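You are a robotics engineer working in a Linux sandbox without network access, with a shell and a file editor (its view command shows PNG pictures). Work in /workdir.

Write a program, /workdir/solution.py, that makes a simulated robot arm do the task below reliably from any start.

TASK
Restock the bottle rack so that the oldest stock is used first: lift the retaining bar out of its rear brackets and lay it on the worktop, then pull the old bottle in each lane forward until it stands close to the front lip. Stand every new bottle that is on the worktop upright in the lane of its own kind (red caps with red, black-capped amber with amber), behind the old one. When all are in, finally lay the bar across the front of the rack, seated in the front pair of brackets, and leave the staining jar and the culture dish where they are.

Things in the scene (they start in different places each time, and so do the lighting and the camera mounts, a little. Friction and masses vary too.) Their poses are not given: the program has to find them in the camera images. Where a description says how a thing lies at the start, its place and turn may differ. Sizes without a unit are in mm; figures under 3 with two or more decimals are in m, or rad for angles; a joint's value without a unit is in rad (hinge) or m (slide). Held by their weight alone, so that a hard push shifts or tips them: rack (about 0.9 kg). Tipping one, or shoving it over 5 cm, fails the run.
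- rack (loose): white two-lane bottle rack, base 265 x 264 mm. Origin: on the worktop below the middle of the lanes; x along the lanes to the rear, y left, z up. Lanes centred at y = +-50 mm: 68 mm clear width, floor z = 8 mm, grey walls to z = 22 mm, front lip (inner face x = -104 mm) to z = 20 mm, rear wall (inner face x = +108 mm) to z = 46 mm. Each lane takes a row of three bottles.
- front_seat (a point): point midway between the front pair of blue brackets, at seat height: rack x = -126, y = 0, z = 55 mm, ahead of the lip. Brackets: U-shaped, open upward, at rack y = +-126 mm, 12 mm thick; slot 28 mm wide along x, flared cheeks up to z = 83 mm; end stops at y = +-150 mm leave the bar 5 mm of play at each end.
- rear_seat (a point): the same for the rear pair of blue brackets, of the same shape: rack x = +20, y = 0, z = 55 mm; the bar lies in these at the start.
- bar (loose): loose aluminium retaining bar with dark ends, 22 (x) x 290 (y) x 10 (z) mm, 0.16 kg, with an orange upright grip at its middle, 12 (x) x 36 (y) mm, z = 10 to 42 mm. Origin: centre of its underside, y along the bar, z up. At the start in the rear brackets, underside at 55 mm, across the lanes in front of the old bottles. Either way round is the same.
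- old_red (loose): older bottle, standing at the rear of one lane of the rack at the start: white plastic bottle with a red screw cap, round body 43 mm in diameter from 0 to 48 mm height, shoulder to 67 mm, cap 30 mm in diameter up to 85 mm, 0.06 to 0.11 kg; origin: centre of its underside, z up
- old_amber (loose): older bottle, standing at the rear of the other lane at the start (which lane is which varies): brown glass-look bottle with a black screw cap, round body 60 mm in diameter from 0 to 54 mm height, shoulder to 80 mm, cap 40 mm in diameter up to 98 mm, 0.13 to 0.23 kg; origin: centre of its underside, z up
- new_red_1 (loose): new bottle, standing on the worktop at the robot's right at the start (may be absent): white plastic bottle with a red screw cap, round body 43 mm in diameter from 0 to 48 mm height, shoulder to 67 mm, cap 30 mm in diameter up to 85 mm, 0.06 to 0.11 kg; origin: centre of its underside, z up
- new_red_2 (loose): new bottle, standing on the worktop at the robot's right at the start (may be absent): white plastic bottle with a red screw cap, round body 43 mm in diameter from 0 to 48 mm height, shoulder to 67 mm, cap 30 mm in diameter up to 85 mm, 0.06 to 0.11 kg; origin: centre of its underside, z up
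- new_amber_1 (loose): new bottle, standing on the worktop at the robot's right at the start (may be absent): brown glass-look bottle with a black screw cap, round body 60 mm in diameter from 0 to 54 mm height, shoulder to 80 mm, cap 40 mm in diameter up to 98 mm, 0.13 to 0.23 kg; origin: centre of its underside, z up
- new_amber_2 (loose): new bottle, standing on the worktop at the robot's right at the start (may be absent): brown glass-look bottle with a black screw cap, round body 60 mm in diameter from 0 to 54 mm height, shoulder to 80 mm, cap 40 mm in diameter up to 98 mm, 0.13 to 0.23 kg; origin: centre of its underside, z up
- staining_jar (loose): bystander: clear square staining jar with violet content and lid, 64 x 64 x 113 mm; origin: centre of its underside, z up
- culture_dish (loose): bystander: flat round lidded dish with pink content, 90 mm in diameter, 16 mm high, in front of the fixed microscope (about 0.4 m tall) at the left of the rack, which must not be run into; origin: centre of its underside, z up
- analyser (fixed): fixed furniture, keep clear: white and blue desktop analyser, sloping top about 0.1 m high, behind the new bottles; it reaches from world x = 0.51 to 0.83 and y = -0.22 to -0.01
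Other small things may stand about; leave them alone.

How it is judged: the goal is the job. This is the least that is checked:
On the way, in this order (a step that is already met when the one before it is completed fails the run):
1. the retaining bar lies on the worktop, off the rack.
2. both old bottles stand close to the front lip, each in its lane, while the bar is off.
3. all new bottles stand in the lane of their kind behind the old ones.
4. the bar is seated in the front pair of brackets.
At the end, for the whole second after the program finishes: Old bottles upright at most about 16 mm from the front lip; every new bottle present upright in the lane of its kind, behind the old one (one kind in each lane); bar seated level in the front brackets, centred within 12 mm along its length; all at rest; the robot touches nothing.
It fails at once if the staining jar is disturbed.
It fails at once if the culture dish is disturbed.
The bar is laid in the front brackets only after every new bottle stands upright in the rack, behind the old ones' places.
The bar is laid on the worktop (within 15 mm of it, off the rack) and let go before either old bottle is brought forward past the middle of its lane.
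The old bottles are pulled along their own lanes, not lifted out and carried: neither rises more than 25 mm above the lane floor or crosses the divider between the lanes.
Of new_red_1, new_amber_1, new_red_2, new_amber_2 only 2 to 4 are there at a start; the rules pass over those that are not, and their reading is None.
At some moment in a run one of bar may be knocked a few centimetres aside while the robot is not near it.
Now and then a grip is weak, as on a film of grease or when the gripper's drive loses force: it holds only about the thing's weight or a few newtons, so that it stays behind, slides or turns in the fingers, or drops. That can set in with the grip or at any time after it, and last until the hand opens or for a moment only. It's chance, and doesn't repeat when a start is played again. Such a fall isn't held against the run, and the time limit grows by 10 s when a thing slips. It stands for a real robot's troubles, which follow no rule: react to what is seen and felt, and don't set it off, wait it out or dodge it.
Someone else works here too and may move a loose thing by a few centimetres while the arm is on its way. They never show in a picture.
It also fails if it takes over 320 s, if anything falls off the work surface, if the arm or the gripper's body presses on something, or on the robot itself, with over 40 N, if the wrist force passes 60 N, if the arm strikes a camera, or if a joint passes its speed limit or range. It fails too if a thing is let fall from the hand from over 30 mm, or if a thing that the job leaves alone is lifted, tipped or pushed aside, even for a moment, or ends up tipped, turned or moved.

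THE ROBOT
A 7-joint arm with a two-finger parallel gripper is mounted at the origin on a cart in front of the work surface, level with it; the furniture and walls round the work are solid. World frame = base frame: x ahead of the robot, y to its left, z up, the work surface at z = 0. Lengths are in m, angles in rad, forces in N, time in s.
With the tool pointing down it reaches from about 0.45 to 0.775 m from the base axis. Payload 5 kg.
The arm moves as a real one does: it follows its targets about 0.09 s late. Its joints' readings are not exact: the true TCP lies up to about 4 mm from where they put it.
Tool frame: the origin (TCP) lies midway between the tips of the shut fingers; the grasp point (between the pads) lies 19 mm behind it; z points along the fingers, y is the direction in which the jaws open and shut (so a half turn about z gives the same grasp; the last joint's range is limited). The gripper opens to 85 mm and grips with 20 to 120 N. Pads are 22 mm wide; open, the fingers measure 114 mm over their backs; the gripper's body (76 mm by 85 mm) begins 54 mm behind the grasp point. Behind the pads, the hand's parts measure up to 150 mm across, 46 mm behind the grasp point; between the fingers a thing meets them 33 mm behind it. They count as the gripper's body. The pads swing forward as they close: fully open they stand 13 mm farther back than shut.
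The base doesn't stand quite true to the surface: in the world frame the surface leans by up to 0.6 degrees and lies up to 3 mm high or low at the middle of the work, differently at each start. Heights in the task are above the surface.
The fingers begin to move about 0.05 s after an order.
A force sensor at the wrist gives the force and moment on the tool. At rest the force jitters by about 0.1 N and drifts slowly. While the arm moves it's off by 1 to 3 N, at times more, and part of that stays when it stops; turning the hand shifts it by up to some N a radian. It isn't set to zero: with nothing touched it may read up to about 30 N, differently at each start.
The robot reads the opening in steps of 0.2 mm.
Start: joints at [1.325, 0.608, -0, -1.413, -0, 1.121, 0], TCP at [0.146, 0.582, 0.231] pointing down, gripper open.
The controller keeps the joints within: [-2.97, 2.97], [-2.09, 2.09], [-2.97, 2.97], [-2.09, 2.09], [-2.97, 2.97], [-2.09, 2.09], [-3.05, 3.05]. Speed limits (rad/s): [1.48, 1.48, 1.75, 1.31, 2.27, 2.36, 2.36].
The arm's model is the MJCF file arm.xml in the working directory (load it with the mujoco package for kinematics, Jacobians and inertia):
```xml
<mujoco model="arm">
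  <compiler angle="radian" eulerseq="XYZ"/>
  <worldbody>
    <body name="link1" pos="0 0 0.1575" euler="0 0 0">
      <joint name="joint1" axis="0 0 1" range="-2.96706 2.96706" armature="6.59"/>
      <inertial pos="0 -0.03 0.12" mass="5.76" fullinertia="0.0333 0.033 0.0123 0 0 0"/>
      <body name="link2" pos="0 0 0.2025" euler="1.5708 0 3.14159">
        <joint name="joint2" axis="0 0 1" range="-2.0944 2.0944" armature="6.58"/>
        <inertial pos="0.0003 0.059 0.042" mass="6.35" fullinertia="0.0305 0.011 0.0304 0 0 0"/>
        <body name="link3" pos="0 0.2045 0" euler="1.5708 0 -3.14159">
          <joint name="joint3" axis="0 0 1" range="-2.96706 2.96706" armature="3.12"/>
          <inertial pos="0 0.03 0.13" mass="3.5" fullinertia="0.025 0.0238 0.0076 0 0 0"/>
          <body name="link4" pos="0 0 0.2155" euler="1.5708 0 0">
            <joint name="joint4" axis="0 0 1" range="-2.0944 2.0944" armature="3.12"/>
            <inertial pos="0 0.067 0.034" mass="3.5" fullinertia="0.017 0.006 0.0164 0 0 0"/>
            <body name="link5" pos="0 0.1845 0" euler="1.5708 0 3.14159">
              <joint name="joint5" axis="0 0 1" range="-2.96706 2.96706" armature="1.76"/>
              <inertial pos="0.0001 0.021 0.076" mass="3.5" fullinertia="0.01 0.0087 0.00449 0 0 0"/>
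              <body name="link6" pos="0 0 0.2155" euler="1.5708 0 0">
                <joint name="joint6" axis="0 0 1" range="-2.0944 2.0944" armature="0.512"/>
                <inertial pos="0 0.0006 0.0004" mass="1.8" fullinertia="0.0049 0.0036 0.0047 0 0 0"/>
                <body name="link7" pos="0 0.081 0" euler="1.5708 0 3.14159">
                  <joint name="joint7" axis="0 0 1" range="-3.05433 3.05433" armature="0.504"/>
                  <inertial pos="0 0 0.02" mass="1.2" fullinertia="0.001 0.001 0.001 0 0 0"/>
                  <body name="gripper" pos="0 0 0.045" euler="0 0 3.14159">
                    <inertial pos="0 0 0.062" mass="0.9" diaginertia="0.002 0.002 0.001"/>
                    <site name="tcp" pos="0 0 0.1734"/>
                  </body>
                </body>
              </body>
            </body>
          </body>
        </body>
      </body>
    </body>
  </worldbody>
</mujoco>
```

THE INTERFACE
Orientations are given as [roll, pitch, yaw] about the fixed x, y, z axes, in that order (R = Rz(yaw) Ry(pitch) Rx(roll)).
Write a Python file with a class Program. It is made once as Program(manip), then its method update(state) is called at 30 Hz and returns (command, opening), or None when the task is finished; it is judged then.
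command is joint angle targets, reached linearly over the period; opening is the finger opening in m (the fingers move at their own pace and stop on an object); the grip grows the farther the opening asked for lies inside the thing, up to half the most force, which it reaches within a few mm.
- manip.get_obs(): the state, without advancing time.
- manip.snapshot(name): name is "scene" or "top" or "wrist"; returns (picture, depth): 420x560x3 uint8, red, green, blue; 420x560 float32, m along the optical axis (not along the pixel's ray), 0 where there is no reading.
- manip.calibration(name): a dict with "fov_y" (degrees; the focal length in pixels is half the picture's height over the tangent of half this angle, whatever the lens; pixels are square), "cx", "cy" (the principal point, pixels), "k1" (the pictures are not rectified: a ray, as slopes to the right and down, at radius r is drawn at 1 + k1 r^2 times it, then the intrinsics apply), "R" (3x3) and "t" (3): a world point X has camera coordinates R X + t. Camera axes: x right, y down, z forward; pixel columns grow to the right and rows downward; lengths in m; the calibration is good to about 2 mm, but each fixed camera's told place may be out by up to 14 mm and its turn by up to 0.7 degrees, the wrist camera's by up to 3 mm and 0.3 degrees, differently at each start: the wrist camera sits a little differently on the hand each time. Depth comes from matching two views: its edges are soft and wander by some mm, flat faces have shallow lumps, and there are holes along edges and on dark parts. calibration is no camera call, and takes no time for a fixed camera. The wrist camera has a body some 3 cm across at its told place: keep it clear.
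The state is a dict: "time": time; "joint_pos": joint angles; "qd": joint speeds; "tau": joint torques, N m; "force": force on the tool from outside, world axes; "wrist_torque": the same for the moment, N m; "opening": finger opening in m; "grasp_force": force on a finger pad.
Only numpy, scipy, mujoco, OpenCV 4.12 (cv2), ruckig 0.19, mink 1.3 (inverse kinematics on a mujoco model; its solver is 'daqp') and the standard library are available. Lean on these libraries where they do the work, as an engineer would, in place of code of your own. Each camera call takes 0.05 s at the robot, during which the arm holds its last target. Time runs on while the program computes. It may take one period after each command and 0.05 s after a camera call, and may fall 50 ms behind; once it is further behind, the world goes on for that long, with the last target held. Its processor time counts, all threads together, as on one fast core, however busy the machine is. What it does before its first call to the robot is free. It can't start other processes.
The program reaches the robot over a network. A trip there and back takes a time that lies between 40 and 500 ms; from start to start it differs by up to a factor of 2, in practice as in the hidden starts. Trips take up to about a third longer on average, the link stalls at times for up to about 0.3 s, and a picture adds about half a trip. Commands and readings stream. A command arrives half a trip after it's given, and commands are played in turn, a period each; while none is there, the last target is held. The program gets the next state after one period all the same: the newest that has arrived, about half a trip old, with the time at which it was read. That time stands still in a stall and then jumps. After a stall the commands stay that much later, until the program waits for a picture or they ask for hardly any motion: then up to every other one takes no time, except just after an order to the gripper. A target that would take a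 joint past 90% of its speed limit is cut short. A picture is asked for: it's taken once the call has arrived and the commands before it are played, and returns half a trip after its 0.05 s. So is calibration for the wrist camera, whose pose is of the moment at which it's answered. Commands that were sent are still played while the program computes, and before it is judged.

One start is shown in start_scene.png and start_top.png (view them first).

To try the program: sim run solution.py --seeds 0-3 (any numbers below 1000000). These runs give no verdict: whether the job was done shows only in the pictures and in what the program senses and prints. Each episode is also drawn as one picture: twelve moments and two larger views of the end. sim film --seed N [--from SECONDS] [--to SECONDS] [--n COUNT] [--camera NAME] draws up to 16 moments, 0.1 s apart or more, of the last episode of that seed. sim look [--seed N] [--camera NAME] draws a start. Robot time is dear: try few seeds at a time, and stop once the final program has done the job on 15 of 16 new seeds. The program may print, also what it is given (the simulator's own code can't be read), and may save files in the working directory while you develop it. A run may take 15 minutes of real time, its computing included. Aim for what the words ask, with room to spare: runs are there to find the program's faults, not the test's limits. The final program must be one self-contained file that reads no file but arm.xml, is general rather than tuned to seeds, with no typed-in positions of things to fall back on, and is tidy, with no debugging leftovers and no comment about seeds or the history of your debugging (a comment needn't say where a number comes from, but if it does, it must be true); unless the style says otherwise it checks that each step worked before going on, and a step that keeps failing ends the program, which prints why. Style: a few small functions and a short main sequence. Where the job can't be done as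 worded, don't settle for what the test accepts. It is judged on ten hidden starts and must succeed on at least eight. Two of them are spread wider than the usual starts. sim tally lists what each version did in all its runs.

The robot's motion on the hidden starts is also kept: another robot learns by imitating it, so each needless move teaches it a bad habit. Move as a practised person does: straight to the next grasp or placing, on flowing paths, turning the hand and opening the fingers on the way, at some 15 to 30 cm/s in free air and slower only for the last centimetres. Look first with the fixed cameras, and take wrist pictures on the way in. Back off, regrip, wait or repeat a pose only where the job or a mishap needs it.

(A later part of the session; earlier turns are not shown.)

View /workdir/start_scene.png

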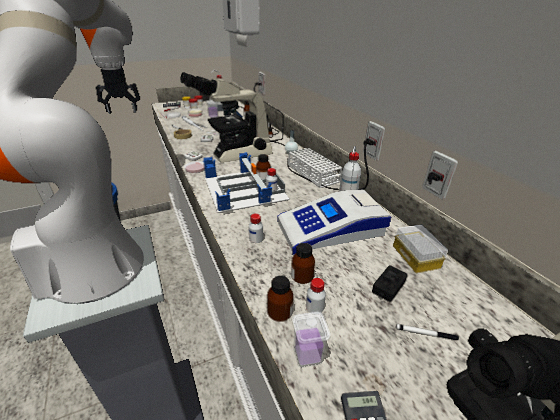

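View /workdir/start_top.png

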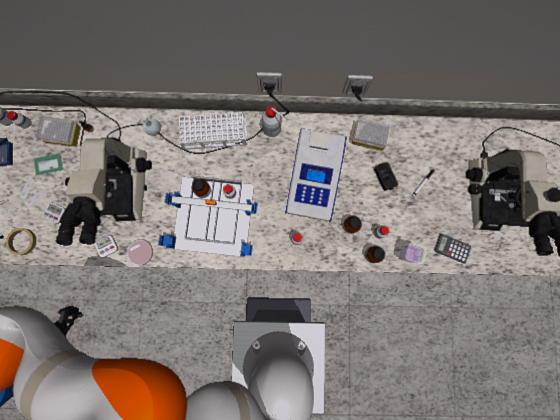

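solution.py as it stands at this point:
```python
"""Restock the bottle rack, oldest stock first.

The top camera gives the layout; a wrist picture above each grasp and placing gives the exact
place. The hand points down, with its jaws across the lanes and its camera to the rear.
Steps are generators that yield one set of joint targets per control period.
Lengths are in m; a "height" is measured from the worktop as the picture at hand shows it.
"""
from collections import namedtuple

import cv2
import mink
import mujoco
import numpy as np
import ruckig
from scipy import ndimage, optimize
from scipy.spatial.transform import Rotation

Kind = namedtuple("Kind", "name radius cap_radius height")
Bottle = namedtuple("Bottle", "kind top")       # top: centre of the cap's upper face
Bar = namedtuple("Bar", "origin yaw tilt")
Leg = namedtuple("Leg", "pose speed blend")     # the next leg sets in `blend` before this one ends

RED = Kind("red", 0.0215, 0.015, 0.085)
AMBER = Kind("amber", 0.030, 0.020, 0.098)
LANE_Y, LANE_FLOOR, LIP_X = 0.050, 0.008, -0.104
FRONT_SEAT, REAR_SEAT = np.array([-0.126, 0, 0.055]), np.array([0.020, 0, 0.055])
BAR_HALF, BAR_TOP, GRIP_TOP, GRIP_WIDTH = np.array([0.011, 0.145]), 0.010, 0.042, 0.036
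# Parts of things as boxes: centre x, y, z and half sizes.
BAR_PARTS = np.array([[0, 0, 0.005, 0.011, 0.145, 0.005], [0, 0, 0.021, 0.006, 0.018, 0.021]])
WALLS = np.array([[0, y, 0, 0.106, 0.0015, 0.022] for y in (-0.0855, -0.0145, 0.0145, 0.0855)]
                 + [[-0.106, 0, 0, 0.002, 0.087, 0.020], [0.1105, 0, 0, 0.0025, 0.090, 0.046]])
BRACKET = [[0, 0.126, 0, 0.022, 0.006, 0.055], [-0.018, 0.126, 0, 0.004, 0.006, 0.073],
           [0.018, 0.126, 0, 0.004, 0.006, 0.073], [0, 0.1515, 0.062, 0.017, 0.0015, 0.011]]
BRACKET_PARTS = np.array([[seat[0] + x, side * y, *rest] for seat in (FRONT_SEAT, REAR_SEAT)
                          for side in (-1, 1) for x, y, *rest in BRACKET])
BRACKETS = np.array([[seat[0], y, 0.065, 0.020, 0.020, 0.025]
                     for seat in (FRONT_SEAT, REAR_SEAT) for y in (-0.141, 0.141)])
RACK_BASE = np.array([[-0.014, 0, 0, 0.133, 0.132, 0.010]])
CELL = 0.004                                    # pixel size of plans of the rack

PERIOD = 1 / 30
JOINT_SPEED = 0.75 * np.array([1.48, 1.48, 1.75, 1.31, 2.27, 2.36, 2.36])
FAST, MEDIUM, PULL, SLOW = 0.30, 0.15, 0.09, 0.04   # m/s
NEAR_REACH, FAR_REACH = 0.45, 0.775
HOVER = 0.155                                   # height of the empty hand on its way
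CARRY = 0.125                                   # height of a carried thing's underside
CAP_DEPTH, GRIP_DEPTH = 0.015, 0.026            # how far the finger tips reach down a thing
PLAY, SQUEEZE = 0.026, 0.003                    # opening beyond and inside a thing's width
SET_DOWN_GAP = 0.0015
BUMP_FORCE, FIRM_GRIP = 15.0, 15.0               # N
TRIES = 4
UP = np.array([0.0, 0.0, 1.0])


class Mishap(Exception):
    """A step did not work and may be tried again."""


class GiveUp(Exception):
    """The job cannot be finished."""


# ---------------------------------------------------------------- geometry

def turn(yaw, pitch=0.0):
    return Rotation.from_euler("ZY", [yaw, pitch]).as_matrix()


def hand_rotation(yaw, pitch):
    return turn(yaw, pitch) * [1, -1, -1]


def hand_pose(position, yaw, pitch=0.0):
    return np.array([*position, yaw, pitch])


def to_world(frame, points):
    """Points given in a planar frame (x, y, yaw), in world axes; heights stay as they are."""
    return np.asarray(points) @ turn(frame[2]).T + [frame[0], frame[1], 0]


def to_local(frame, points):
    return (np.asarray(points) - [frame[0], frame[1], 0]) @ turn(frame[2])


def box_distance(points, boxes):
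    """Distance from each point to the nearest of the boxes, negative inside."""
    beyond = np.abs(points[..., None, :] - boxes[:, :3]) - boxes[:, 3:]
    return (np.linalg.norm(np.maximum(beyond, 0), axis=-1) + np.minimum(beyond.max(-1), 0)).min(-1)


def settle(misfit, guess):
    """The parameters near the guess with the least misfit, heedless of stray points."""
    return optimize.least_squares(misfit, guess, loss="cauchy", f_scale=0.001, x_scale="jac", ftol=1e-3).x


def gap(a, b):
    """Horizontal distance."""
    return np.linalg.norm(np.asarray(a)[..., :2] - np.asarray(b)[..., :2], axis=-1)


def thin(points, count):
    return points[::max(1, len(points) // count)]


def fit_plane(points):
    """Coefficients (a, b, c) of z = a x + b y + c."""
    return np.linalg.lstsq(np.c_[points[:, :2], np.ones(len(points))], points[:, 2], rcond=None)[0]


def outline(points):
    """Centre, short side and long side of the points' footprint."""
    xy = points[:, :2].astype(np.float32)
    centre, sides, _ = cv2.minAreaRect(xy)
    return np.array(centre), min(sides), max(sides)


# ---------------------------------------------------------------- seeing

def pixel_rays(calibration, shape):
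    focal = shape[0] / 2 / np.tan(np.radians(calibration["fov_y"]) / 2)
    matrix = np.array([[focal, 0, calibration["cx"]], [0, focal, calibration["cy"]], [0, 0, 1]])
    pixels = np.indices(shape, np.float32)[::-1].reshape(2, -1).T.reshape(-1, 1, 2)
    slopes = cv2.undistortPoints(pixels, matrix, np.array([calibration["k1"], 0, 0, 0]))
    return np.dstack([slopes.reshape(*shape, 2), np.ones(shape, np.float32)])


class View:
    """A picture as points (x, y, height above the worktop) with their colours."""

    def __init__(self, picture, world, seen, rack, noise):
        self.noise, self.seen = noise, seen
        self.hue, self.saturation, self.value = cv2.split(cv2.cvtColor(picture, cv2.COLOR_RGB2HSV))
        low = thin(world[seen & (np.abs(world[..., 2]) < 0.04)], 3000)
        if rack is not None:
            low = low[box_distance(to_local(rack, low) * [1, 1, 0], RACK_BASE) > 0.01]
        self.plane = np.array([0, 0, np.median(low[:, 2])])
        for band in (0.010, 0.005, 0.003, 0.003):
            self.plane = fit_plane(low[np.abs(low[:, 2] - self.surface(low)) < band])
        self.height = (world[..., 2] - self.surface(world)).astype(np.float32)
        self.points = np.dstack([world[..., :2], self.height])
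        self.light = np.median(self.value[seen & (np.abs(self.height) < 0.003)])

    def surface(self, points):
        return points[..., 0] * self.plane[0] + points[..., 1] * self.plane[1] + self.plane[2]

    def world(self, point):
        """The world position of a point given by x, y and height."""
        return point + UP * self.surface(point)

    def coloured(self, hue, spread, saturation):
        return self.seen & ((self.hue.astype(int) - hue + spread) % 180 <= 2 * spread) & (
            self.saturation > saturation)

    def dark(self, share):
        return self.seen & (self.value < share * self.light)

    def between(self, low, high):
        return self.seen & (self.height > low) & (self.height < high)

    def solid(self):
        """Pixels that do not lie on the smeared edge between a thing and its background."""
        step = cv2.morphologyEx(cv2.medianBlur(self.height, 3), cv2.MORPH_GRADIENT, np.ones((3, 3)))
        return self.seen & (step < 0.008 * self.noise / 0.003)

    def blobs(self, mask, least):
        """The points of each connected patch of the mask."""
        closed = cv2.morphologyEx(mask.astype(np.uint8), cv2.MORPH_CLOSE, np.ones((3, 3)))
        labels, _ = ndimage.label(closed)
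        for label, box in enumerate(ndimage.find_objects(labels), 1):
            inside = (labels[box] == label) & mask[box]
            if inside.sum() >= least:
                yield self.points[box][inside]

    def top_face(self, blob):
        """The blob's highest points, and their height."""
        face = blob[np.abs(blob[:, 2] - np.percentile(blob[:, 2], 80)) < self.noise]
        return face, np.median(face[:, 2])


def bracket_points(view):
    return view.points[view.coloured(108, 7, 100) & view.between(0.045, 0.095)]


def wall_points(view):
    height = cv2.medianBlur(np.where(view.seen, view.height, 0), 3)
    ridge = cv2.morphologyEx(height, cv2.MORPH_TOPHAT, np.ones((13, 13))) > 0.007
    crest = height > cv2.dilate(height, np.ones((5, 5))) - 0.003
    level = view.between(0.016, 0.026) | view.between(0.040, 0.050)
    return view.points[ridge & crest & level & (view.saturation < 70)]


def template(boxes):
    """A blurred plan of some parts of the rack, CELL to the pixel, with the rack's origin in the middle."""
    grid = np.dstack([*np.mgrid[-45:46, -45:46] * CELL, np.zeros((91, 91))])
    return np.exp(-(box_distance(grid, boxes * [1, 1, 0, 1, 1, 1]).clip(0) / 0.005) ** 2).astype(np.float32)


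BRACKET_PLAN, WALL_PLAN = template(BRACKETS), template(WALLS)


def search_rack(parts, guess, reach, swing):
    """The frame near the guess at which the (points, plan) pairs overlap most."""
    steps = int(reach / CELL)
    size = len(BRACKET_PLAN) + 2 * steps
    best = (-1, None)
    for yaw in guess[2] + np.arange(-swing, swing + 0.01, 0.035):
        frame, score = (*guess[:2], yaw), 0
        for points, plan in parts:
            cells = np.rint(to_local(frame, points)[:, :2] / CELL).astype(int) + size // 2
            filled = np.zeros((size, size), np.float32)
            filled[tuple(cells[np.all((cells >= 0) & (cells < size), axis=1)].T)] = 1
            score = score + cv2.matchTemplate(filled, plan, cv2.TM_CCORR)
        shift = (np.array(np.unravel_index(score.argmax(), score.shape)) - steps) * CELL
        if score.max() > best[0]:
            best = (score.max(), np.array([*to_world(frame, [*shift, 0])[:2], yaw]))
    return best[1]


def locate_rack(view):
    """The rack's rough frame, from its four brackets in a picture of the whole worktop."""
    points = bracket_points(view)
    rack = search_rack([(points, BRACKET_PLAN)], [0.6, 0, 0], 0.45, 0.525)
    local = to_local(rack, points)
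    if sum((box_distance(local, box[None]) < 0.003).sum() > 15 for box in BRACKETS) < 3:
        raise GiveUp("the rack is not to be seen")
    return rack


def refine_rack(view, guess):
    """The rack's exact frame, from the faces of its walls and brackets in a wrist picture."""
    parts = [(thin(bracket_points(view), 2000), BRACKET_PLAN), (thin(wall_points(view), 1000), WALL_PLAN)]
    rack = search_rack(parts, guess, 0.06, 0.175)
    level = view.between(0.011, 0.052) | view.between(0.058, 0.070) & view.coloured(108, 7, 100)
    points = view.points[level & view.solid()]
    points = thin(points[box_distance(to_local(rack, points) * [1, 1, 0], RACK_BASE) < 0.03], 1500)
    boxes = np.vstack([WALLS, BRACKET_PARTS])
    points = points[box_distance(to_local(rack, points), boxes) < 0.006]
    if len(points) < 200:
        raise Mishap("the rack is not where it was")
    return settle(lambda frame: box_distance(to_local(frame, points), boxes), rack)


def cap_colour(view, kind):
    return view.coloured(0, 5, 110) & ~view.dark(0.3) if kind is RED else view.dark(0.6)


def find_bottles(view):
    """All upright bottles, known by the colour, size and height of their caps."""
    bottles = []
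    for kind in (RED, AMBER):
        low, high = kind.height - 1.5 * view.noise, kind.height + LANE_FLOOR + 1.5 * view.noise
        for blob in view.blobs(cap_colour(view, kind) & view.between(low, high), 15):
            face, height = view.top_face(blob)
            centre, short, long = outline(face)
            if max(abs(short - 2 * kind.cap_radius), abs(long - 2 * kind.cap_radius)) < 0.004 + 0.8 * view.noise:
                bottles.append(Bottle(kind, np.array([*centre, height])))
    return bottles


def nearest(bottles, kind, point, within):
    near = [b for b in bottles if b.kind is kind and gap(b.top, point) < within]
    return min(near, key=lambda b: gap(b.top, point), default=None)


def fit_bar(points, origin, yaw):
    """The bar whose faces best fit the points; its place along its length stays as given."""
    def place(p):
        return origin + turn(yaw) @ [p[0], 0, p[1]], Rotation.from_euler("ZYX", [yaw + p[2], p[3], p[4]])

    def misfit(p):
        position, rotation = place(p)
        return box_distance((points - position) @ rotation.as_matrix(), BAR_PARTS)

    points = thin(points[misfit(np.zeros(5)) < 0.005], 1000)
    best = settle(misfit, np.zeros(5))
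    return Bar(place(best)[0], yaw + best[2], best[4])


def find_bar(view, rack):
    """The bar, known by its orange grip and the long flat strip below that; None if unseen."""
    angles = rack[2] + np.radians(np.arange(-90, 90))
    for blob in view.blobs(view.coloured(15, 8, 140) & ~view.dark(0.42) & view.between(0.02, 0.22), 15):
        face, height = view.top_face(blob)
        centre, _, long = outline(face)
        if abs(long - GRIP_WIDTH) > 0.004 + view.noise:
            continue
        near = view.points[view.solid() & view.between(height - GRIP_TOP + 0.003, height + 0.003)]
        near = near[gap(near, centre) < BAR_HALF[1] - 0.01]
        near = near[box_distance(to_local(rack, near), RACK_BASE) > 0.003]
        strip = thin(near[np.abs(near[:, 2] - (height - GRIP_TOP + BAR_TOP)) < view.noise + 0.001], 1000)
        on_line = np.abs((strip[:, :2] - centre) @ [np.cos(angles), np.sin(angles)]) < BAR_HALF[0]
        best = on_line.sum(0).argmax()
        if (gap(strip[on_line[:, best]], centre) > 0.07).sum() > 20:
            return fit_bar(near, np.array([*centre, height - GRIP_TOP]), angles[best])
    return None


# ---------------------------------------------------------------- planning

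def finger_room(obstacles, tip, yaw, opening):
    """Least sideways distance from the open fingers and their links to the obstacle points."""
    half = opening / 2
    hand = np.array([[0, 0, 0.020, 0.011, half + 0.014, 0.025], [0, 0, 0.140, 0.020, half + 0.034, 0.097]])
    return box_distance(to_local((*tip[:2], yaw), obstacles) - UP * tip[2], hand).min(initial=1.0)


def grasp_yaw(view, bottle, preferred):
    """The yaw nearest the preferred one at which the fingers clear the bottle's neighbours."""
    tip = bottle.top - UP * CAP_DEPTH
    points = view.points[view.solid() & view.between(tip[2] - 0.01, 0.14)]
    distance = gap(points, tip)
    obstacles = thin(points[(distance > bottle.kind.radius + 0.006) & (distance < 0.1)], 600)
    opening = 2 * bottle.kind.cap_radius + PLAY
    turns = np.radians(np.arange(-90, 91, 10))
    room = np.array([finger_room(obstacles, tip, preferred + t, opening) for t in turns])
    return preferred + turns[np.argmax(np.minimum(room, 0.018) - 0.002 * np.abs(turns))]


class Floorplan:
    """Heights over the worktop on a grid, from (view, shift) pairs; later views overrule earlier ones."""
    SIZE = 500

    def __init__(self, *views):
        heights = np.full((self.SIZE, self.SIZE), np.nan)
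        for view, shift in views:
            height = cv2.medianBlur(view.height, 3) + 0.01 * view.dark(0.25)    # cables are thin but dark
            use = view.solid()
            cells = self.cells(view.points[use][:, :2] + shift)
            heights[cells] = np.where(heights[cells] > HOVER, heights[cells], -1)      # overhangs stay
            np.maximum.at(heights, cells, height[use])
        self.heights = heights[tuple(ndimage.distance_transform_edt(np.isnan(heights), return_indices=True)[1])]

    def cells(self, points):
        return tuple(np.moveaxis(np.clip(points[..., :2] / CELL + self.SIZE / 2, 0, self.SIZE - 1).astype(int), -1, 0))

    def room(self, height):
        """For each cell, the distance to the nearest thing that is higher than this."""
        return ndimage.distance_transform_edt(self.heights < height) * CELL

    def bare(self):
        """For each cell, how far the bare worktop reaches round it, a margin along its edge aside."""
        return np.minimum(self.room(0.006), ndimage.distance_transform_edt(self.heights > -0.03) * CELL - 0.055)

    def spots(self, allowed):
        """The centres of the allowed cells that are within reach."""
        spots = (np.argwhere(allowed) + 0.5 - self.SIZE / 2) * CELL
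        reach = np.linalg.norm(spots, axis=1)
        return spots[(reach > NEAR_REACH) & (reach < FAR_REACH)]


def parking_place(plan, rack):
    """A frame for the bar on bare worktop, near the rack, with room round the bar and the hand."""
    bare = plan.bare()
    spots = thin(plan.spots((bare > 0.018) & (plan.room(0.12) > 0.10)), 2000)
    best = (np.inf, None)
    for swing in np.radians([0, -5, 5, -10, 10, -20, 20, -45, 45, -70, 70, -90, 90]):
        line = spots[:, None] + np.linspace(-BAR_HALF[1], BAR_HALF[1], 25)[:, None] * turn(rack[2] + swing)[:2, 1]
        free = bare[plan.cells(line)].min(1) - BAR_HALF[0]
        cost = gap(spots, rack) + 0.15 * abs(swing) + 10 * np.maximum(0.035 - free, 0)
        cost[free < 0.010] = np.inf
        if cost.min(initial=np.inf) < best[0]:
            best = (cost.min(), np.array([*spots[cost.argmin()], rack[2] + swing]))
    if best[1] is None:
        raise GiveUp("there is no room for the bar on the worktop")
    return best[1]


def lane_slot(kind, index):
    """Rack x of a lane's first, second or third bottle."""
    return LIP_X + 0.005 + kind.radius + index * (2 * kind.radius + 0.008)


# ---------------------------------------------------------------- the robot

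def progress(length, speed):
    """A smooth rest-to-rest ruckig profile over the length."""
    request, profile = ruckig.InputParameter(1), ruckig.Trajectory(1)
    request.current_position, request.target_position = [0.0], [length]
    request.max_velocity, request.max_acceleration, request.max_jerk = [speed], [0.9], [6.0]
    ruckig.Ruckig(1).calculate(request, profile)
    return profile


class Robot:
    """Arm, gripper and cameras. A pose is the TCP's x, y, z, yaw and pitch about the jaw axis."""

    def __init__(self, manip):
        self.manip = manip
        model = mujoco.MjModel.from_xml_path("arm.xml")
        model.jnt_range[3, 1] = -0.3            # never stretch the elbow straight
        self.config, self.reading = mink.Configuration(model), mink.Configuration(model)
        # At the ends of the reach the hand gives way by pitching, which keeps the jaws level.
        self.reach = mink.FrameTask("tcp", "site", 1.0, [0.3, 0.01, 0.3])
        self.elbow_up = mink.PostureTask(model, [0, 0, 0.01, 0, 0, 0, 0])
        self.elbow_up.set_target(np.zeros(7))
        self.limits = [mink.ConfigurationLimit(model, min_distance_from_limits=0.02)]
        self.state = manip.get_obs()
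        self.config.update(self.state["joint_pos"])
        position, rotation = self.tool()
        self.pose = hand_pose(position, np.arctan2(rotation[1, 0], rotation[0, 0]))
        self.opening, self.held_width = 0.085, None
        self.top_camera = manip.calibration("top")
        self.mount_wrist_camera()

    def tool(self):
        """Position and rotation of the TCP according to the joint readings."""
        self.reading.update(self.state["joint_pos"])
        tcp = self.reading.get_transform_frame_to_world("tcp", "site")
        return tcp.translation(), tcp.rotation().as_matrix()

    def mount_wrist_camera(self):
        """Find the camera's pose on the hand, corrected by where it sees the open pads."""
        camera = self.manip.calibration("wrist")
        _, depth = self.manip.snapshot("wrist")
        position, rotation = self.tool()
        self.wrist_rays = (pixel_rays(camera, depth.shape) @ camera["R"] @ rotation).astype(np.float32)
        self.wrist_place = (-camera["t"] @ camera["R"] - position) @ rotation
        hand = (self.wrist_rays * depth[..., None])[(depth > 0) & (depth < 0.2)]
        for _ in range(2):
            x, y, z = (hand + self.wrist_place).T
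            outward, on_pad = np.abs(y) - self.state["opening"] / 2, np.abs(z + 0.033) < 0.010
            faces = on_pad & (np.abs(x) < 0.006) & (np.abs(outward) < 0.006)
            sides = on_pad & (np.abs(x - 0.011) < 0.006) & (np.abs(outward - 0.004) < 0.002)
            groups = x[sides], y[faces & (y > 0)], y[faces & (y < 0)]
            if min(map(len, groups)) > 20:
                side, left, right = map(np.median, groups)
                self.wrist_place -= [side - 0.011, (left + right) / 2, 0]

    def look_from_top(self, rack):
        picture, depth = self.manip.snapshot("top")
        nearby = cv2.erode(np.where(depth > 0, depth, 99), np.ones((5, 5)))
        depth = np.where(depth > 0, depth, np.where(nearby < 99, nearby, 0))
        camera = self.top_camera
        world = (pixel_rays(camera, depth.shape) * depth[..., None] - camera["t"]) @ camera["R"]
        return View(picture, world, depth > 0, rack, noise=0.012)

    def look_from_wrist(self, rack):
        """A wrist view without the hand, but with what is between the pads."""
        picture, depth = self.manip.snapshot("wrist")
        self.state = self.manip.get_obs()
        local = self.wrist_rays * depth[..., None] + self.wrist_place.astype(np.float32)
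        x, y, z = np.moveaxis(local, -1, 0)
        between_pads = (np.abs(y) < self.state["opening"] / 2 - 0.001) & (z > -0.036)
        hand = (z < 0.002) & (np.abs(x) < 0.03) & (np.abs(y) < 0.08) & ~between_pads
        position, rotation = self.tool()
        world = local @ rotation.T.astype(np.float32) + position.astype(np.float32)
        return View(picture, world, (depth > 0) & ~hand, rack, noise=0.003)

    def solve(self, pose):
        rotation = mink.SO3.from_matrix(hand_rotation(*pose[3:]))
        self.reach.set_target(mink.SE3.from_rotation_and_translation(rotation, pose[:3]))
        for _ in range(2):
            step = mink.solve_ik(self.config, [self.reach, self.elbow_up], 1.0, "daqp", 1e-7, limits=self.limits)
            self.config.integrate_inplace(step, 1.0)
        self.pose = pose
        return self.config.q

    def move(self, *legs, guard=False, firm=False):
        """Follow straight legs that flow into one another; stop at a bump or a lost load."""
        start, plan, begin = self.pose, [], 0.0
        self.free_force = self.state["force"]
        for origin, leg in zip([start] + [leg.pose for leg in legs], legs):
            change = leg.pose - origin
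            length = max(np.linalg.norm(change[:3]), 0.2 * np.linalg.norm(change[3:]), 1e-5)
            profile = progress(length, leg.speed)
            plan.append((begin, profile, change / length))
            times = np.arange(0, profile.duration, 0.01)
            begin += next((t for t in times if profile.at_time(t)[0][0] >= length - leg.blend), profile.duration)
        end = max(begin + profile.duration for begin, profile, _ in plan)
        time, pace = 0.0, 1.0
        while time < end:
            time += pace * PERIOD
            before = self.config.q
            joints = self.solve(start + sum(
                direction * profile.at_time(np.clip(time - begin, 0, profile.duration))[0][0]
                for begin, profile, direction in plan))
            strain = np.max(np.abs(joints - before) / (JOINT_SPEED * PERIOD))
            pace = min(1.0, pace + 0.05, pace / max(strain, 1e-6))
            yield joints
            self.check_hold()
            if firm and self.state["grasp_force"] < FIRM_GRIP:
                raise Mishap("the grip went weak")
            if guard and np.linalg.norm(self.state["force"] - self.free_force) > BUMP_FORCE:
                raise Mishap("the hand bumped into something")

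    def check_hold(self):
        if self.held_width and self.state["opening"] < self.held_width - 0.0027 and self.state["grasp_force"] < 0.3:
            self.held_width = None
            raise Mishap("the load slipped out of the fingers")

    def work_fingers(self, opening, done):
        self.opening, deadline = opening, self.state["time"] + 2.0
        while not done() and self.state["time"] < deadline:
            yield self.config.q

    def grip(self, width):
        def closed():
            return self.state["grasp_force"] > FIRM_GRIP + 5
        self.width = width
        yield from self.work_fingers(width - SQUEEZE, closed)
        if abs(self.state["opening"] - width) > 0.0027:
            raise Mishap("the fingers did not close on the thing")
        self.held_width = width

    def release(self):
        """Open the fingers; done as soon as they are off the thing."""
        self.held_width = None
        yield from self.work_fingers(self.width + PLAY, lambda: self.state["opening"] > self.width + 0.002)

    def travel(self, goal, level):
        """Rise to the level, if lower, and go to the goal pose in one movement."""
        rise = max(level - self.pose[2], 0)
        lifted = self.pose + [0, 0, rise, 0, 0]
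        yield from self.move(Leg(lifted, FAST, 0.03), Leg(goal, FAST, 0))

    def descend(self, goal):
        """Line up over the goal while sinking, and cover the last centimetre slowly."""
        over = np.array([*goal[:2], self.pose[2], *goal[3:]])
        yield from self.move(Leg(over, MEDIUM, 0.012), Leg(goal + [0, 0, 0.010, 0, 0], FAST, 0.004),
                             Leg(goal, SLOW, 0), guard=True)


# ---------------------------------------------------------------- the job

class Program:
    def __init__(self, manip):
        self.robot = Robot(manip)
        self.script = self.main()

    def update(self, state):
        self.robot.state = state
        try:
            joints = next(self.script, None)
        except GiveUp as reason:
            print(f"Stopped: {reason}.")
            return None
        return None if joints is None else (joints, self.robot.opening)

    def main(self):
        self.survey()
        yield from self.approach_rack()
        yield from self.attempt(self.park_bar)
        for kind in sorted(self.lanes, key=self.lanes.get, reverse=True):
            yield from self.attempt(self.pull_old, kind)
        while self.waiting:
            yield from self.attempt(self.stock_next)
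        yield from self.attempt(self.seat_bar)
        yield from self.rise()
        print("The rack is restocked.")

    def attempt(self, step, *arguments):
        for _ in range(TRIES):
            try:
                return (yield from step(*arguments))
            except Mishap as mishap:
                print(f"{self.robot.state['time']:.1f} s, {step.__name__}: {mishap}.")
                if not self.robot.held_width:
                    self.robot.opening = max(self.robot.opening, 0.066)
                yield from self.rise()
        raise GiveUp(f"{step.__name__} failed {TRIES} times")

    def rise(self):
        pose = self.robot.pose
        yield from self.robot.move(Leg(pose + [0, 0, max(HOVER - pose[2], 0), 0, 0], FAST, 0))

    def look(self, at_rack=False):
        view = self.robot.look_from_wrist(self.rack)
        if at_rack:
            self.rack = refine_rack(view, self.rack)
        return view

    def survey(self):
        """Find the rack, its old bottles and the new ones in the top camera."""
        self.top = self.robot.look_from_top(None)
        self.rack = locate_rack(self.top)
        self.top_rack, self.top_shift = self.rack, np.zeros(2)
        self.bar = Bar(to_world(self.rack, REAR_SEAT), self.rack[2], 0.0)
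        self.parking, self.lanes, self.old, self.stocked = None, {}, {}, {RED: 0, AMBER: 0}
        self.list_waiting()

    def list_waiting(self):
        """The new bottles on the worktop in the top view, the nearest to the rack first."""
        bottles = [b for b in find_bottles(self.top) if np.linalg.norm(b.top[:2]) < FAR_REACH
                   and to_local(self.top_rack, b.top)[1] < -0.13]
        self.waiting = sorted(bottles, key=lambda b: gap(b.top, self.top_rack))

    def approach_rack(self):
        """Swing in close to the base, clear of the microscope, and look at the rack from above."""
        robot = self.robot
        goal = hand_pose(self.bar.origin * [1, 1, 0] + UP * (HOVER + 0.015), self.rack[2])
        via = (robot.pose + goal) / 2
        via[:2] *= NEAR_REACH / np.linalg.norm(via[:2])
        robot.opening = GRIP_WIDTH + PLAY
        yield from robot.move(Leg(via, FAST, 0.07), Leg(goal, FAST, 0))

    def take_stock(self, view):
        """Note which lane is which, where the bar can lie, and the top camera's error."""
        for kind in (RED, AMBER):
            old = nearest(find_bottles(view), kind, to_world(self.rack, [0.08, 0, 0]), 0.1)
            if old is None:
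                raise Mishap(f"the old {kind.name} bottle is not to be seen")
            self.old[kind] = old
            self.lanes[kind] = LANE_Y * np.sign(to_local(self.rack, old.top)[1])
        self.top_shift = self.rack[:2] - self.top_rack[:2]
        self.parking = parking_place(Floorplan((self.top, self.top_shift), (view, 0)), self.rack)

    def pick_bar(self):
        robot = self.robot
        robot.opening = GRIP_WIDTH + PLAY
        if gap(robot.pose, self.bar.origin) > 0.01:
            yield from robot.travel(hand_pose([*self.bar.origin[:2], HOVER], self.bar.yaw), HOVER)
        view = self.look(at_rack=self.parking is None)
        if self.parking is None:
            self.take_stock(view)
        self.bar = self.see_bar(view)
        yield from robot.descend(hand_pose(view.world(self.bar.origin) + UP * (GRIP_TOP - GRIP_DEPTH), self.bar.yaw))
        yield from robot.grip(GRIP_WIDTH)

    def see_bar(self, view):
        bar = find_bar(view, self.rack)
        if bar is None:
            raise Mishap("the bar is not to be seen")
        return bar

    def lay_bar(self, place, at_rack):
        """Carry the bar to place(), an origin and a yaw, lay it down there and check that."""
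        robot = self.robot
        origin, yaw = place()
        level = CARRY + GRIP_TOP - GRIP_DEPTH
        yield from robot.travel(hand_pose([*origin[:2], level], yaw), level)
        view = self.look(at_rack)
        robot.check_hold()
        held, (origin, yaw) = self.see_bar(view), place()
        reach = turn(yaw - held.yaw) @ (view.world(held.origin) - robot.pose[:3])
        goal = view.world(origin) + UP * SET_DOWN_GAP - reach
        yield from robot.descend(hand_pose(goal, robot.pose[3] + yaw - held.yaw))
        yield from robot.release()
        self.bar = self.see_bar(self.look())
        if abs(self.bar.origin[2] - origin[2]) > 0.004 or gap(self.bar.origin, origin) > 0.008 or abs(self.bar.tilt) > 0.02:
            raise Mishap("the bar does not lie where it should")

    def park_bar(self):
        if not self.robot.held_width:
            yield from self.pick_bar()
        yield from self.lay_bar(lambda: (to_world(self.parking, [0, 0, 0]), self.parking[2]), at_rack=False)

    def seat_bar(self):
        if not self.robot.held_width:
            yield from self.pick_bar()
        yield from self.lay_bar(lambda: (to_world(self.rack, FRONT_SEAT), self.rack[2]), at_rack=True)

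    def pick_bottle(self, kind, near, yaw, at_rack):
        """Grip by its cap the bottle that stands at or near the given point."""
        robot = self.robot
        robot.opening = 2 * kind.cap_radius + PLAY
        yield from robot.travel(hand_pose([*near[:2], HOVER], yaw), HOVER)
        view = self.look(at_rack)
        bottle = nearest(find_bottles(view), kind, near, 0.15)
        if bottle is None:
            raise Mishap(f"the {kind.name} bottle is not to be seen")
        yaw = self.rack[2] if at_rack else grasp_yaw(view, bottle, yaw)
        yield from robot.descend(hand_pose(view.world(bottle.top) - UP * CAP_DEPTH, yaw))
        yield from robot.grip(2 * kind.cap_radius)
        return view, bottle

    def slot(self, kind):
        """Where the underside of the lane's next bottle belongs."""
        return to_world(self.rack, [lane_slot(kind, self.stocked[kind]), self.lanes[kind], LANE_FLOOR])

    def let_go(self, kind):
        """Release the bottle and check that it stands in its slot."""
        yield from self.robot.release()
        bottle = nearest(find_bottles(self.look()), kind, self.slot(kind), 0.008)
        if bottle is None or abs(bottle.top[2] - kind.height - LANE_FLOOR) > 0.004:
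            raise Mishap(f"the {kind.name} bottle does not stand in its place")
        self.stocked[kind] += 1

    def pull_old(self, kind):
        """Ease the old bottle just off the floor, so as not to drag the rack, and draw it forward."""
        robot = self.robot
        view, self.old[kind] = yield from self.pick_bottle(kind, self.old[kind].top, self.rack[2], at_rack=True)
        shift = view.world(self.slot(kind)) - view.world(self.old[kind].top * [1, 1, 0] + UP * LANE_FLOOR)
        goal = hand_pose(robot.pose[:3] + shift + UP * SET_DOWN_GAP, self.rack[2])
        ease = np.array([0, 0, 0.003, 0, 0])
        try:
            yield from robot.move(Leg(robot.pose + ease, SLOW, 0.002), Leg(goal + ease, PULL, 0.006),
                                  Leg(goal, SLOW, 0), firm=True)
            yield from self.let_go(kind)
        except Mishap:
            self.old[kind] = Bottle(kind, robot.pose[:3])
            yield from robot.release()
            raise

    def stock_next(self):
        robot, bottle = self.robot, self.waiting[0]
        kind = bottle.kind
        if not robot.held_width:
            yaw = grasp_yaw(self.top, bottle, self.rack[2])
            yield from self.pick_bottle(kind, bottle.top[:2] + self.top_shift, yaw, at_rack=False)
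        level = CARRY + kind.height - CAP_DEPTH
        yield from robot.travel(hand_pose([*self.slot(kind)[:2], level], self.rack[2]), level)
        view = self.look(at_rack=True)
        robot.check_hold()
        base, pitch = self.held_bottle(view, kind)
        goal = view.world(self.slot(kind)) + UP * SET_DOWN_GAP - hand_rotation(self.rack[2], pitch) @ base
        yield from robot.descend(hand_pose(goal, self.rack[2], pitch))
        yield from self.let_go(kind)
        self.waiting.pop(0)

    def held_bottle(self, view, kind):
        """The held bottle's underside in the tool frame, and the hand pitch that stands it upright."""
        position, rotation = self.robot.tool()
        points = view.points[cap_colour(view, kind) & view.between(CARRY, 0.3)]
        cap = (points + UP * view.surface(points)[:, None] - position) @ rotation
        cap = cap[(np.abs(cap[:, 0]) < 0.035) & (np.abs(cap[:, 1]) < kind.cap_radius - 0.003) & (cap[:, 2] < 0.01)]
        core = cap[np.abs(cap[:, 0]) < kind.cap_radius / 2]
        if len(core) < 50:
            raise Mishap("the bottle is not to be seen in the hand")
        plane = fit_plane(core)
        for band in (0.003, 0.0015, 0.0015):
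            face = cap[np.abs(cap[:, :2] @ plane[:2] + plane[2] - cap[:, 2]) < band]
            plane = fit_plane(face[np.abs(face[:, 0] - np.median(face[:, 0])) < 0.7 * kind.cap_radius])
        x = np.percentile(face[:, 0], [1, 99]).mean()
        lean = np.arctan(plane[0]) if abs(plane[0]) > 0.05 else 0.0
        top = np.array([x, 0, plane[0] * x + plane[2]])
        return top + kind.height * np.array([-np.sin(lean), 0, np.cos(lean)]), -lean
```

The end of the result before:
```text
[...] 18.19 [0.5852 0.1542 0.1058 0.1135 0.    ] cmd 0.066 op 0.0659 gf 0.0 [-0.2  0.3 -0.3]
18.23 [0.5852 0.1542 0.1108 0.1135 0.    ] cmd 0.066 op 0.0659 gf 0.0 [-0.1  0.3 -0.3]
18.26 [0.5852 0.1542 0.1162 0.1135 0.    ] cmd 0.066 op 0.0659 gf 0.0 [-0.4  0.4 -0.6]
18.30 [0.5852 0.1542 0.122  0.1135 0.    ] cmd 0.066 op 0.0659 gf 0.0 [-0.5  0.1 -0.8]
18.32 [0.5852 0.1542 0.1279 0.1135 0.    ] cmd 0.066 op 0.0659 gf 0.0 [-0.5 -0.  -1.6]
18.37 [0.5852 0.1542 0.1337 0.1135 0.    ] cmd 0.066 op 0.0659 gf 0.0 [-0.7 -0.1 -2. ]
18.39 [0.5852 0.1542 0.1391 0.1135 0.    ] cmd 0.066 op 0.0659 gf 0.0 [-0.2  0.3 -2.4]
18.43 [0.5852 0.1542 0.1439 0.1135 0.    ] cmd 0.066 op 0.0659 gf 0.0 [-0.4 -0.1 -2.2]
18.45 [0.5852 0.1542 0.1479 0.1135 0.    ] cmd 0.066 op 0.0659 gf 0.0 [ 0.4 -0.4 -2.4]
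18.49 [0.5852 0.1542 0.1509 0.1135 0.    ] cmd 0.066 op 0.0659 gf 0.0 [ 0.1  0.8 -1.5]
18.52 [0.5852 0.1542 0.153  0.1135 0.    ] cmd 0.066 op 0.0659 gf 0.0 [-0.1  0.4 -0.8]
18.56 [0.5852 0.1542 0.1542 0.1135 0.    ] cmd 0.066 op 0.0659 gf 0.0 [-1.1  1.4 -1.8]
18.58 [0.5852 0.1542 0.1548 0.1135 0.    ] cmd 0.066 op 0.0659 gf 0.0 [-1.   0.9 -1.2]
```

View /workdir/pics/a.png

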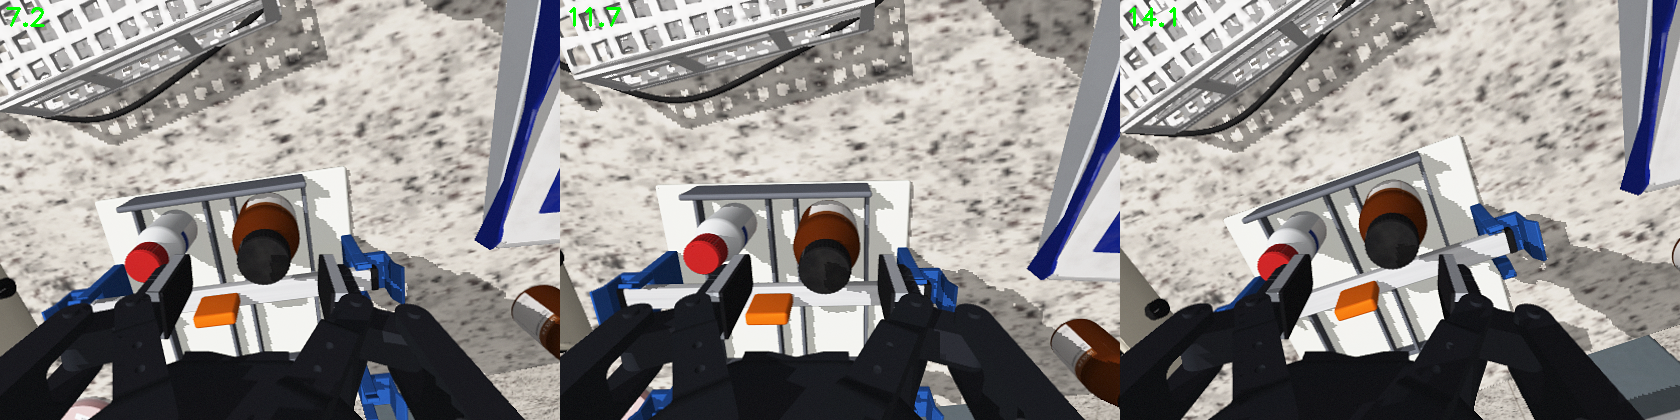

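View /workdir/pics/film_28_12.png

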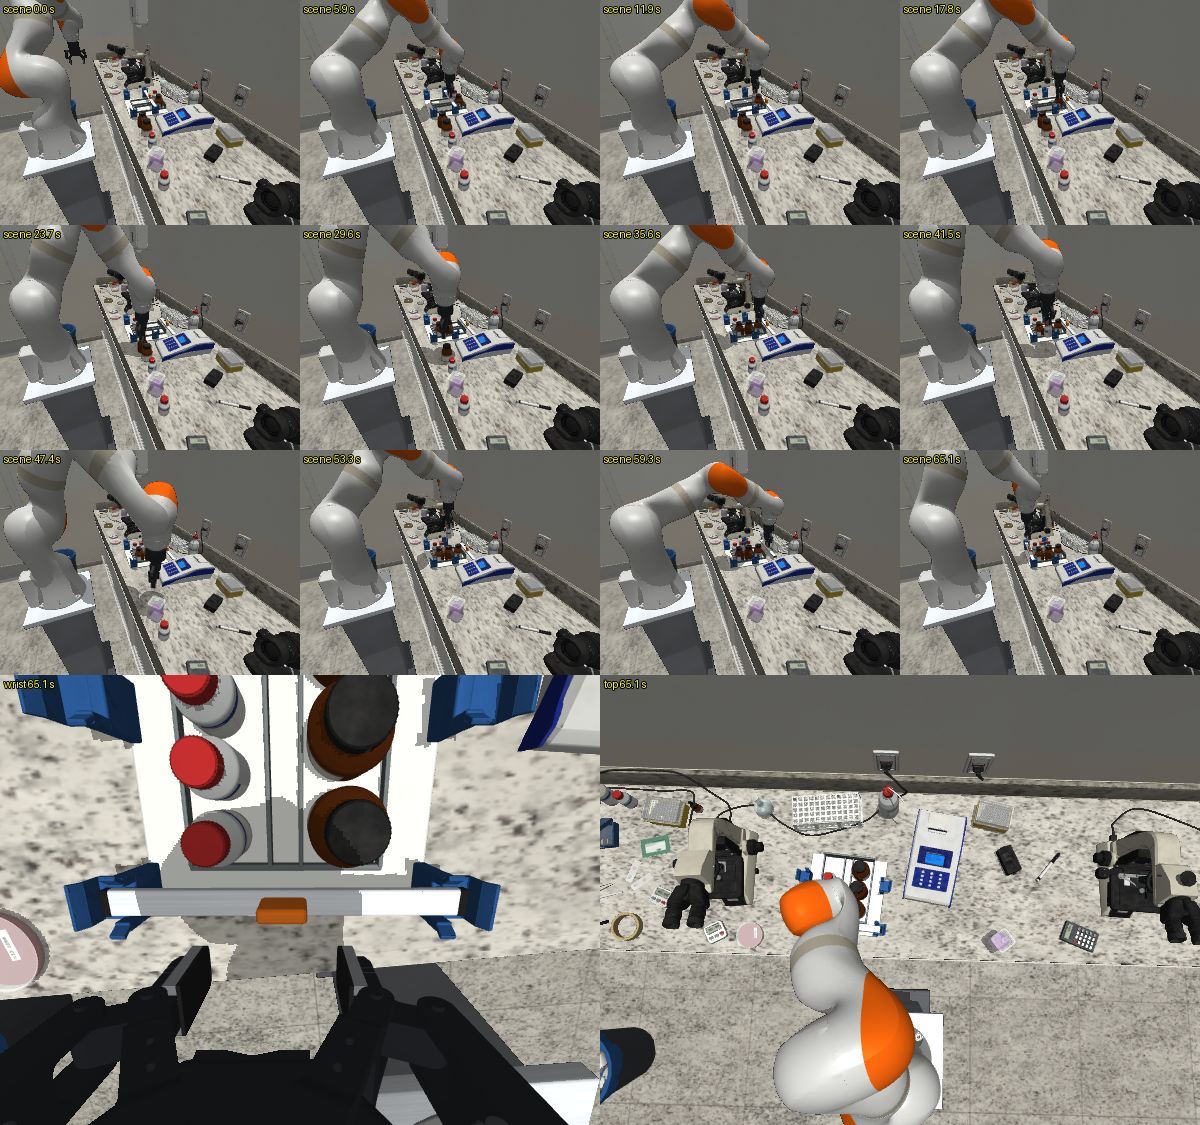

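```bash
cd /workdir; cp solution.py dev/v2.py; python - <<'E'
s=open('solution.py').read()
def rep(a,b):
    global s
    assert s.count(a)==1,a
    s=s.replace(a,b)
def between(a,b,new):
    global s
    i=s.index(a);j=s.index(b,i) if b else len(s)
    s=s[:i]+new+s[j:]
between('Kind = namedtuple','LANE_Y,','''Kind = namedtuple("Kind", "name radius body_height cap_radius height")
Bottle = namedtuple("Bottle", "kind top axis", defaults=[None])     # top: centre of the cap's face;
Bar = namedtuple("Bar", "origin yaw tilt")                          # axis: base to cap, if it has fallen
Leg = namedtuple("Leg", "pose speed blend")     # the next leg sets in `blend` before this one ends

RED = Kind("red", 0.0215, 0.048, 0.015, 0.085)
AMBER = Kind("amber", 0.030, 0.054, 0.020, 0.098)
CAP_HEIGHT = 0.018
''')
rep("0.026, 0.003 ","0.026, 0.006 ")
rep("15.0, 15.0 ","15.0, 30.0 ")
rep("TRIES = 4","TRIES = 5")
rep("CARRY = 0.125","CARRY = 0.122")
between("def find_bar","# ---------------------------------------------------------------- planning",'''def find_bar(view, rack):
    """The bar, known by its orange grip and the long flat strip below that."""
    angles = rack[2] + np.radians(np.arange(-90, 90))
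    for blob in view.blobs(view.coloured(15, 8, 140) & ~view.dark(0.42) & view.between(0.02, 0.22), 15):
        face, height = view.top_face(blob)
        centre, short, long = outline(face)
        if abs(long - GRIP_WIDTH) > 0.006 or short > 0.018:
            continue
        near = view.points[view.solid() & view.between(height - GRIP_TOP + 0.003, height + 0.003)]
        near = near[gap(near, centre) < BAR_HALF[1] - 0.01]
        near = near[box_distance(to_local(rack, near), RACK_BASE) > 0.003]
        strip = thin(near[np.abs(near[:, 2] - (height - GRIP_TOP + BAR_TOP)) < 0.004], 1000)
        on_line = np.abs((strip[:, :2] - centre) @ [np.cos(angles), np.sin(angles)]) < BAR_HALF[0]
        best = on_line.sum(0).argmax()
        along = to_local((*centre, angles[best]), strip[on_line[:, best]])[:, 1]
        if (np.histogram(along, 26, (-0.13, 0.13))[0] >= 3).sum() >= 14:
            return fit_bar(near, np.array([*centre, height - GRIP_TOP]), angles[best])
    raise Mishap("the bar is not to be seen")


def bottle_distance(points, kind, top, axis):
    """Roughly the distance from each point to a bottle's surface, negative inside."""
    depth = (top - points) @ axis
    radial = np.linalg.norm(points - top + depth[:, None] * axis, axis=1)
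    profile = np.interp(depth, [CAP_HEIGHT, kind.height - kind.body_height], [kind.cap_radius, kind.radius])
    return np.max([radial - profile, -depth, depth - kind.height], axis=0)


def find_fallen(view, kind):
    """The best match for a bottle of this kind on its side, or None."""
    def lying(p):
        axis = turn(p[3], p[4])[:, 0]
        return Bottle(kind, p[:3] + axis * CAP_HEIGHT / 2, axis)

    def agreement(p, points):
        level = lying([*p[:2], 0, p[3], 0])
        over = points[bottle_distance(points * [1, 1, 0], *level) < -0.004]
        return np.sum(np.abs(bottle_distance(over, *lying(p))) < 0.002 + view.noise / 4) / (len(over) + 5)

    best, solid = (0.65, None), view.points[view.solid()]
    caps = cap_colour(view, kind) & view.between(0.025, 0.085) & ((view.saturation < 80) | (kind is RED))
    for blob in view.blobs(caps, 15):
        face, height = view.top_face(blob)
        if outline(blob)[2] > 3 * kind.cap_radius or np.linalg.norm(face[0, :2]) > FAR_REACH:
            continue
        cap = np.array([*face[:, :2].mean(0), height - kind.cap_radius])
        points = thin(solid[gap(solid, cap) < kind.height], 1500)
        guesses = [[*cap, yaw, pitch] for yaw in np.radians(np.arange(0, 360, 12)) for pitch in (-0.25, 0, 0.25)]
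        guess = max(map(np.array, guesses), key=lambda p: agreement(p, points))
        skin = points[(bottle_distance(points, *lying(guess)) < 0.01) & (points[:, 2] > 0.012)]
        if len(skin) > 30:
            fit = settle(lambda p: bottle_distance(skin, *lying(p)), guess)
            best = max(best, (agreement(fit, points), lying(fit)), key=lambda match: match[0])
    return best[1]


def held_bottle(view, kind, position, rotation):
    """The held bottle's underside in the tool frame, and the hand pitch that stands it upright."""
    cap = (view.world(view.points[cap_colour(view, kind) & view.between(CARRY, 0.3)]) - position) @ rotation
    cap = cap[(np.abs(cap[:, 0]) < 0.035) & (np.abs(cap[:, 1]) < kind.cap_radius - 0.003) & (cap[:, 2] < 0.01)]
    face = cap[np.abs(cap[:, 0]) < kind.cap_radius / 2]
    for band in (0.003, 0.0015, 0.0015):
        if len(face) < 50:
            raise Mishap("the bottle is not to be seen in the hand")
        plane = fit_plane(face[np.abs(face[:, 0] - np.median(face[:, 0])) < 0.7 * kind.cap_radius])
        face = cap[np.abs(cap[:, :2] @ plane[:2] + plane[2] - cap[:, 2]) < band]
    x = np.percentile(face[:, 0], [1, 99]).mean()
    lean = np.arctan(plane[0]) if abs(plane[0]) > 0.05 else 0.0
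    top = np.array([x, 0, plane[0] * x + plane[2]])
    return top + kind.height * np.array([-np.sin(lean), 0, np.cos(lean)]), -lean


''')
rep("return point + UP * self.surface(point)","return points + UP * self.surface(points)[..., None]")
rep("def world(self, point):","def world(self, points):")
rep("The world position of a point given","The world positions of points given")
rep("def lane_slot",'''def standing_place(plan, near):
    """A bare spot and a hand yaw at which a fallen bottle can be stood up with the hand laid over."""
    spots = plan.spots(plan.bare() > 0.04)
    spots = np.vstack([spots, spots])
    yaws = np.arctan2(spots[:, 1], spots[:, 0]) + np.repeat([-np.pi / 2, np.pi / 2], len(spots) // 2)
    cost = gap(spots, near) + (np.linalg.norm(spots, axis=1) > 0.68) * 10
    for height, length, width in ((0.06, 0.15, 0.085), (0.135, 0.35, 0.13)):
        behind = np.linspace(0, length, 8)[:, None, None] * np.c_[np.cos(yaws), np.sin(yaws)]
        cost += 10 * (plan.room(height)[plan.cells(spots - behind)].min(0) < width)
    if cost.min(initial=np.inf) > 10:
        raise GiveUp("there is no room to stand the fallen bottle up")
    return spots[cost.argmin()], yaws[cost.argmin()]


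def lane_slot''')
between("    def move(self","# ---------------------------------------------------------------- the job",'''    def move(self, *legs, watch=lambda: None):
        """Follow straight legs that flow into one another, slowing down where a joint would race."""
        start, plan, begin = self.pose, [], 0.0
        for origin, leg in zip([start] + [leg.pose for leg in legs], legs):
            change = leg.pose - origin
            length = max(np.linalg.norm(change[:3]), 0.2 * np.linalg.norm(change[3:]), 1e-5)
            profile = progress(length, leg.speed)
            plan.append((begin, profile, change / length))
            times = np.arange(0, profile.duration, 0.01)
            begin += next((t for t in times if profile.at_time(t)[0][0] >= length - leg.blend), profile.duration)
        end = max(begin + profile.duration for begin, profile, _ in plan)
        time, pace = 0.0, 1.0
        while time < end:
            time += pace * PERIOD
            before = self.config.q
            joints = self.solve(start + sum(
                direction * profile.at_time(np.clip(time - begin, 0, profile.duration))[0][0]
                for begin, profile, direction in plan))
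            strain = np.max(np.abs(joints - before) / (JOINT_SPEED * PERIOD))
            pace = min(1.0, pace + 0.05, pace / max(strain, 1e-6))
            yield joints
            self.check_load()
            watch()

    def check_load(self):
        if self.loaded and self.state["opening"] < self.width - 0.75 * SQUEEZE:
            self.loaded = False
            raise Mishap("the load slipped out of the fingers")

    def firm(self):
        return self.state["grasp_force"] > FIRM_GRIP

    def work_fingers(self, opening, done):
        self.opening, deadline = opening, self.state["time"] + 1.2
        while not done() and self.state["time"] < deadline:
            yield self.config.q

    def grip(self, width):
        self.width = width
        yield from self.work_fingers(width - SQUEEZE, self.firm)
        if not self.firm() or abs(self.state["opening"] - width) > 0.004:
            raise Regrip("the fingers did not close firmly on the thing")
        self.loaded = True

    def release(self):
        """Open the fingers; done as soon as they are off the thing."""
        self.loaded = False
        yield from self.work_fingers(self.width + PLAY, lambda: self.state["opening"] > self.width + 0.002)

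    def rise(self):
        yield from self.move(Leg(raised(self.pose, max(HOVER - self.pose[2], 0)), FAST, 0))

    def travel(self, goal):
        """Rise to the goal's level, if lower, and go there in one movement."""
        yield from self.move(Leg(raised(self.pose, max(goal[2] - self.pose[2], 0)), FAST, 0.03), Leg(goal, FAST, 0))

    def lift_to(self, goal):
        """Carry the thing just gripped to the goal; put it back if the grip gives as it lifts off."""
        start = self.pose

        def watch():
            if not self.firm() and self.pose[2] < start[2] + 0.05 and gap(self.pose, start) < 0.003:
                raise Regrip("the grip went weak")
        try:
            yield from self.move(Leg(raised(start, 0.014), SLOW, 0.002),
                                 Leg(raised(start, goal[2] - start[2]), FAST, 0.02), Leg(goal, FAST, 0), watch=watch)
        except Regrip:
            self.loaded = False
            yield from self.move(Leg(raised(start, min(self.pose[2] - start[2], 0.016)), FAST, 0))
            yield from self.release()
            raise

    def descend(self, goal, slow=0.010):
        """Line up over the goal and sink to it, the last stretch slowly; stop at a bump or a slide."""
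        calm, slid = self.state["force"], False

        def watch():
            nonlocal slid
            if np.linalg.norm(self.state["force"] - calm) > BUMP_FORCE:
                raise Mishap("the hand bumped into something")
            if slid and self.firm():
                raise Mishap("the load may have slid in the fingers")
            slid = self.loaded and not self.firm()
        yield from self.move(Leg(raised(goal, self.pose[2] - goal[2]), MEDIUM, 0.012),
                             Leg(raised(goal, slow), FAST, 0.004), Leg(goal, SLOW, 0), watch=watch)

    def draw(self, goal):
        """Ease the gripped thing just off its floor, so as not to drag that along, and draw it to the goal."""
        def watch():
            if not self.firm():
                raise Regrip("the grip went weak")
        yield from self.move(Leg(raised(self.pose, 0.003), SLOW, 0.002), Leg(raised(goal, 0.002), PULL, 0.006),
                             Leg(goal, SLOW, 0), watch=watch)


''')
rep("self.opening, self.held_width = 0.085, None","self.opening, self.width, self.loaded = 0.085, 0.0, False")
rep("class GiveUp",'''class Regrip(Mishap):
    """The grip failed with the thing still standing under the hand."""


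class GiveUp''')
rep("def to_world",'''def raised(pose, by):
    return pose + [0, 0, by, 0, 0]


def to_world''')
between("    def main(self)",None,'''    def main(self):
        self.survey()
        yield from self.robot.move(Leg(self.standby, FAST, 0.07), Leg(self.above(self.bar.origin, 0.015), FAST, 0))
        yield from self.attempt(self.inspect_rack)
        yield from self.attempt(self.park_bar)
        for kind in sorted(self.lanes, key=self.lanes.get, reverse=True):
            yield from self.attempt(self.pull_old, kind)
        while self.waiting:
            yield from self.attempt(self.stock_next)
        yield from self.attempt(self.seat_bar)
        yield from self.robot.rise()
        print("The rack is restocked.")

    def attempt(self, step, *arguments):
        for _ in range(TRIES):
            try:
                return (yield from step(*arguments))
            except Mishap as mishap:
                print(f"{self.robot.state['time']:.1f} s, {step.__name__}: {mishap}.")
                self.view, self.muddled = None, self.muddled or not (self.robot.loaded or isinstance(mishap, Regrip))
                if not self.robot.loaded and self.robot.opening < self.robot.width:
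                    yield from self.robot.release()
                if not self.robot.loaded:
                    yield from self.robot.rise()
        raise GiveUp(f"{step.__name__} failed {TRIES} times")
@@@''')
open('solution.py','w').write(s)
E
sed -n '/^class Program/,$p' solution.py | head -5
```

```text
class Program:
    def __init__(self, manip):
        self.robot = Robot(manip)
        self.script = self.main()
```

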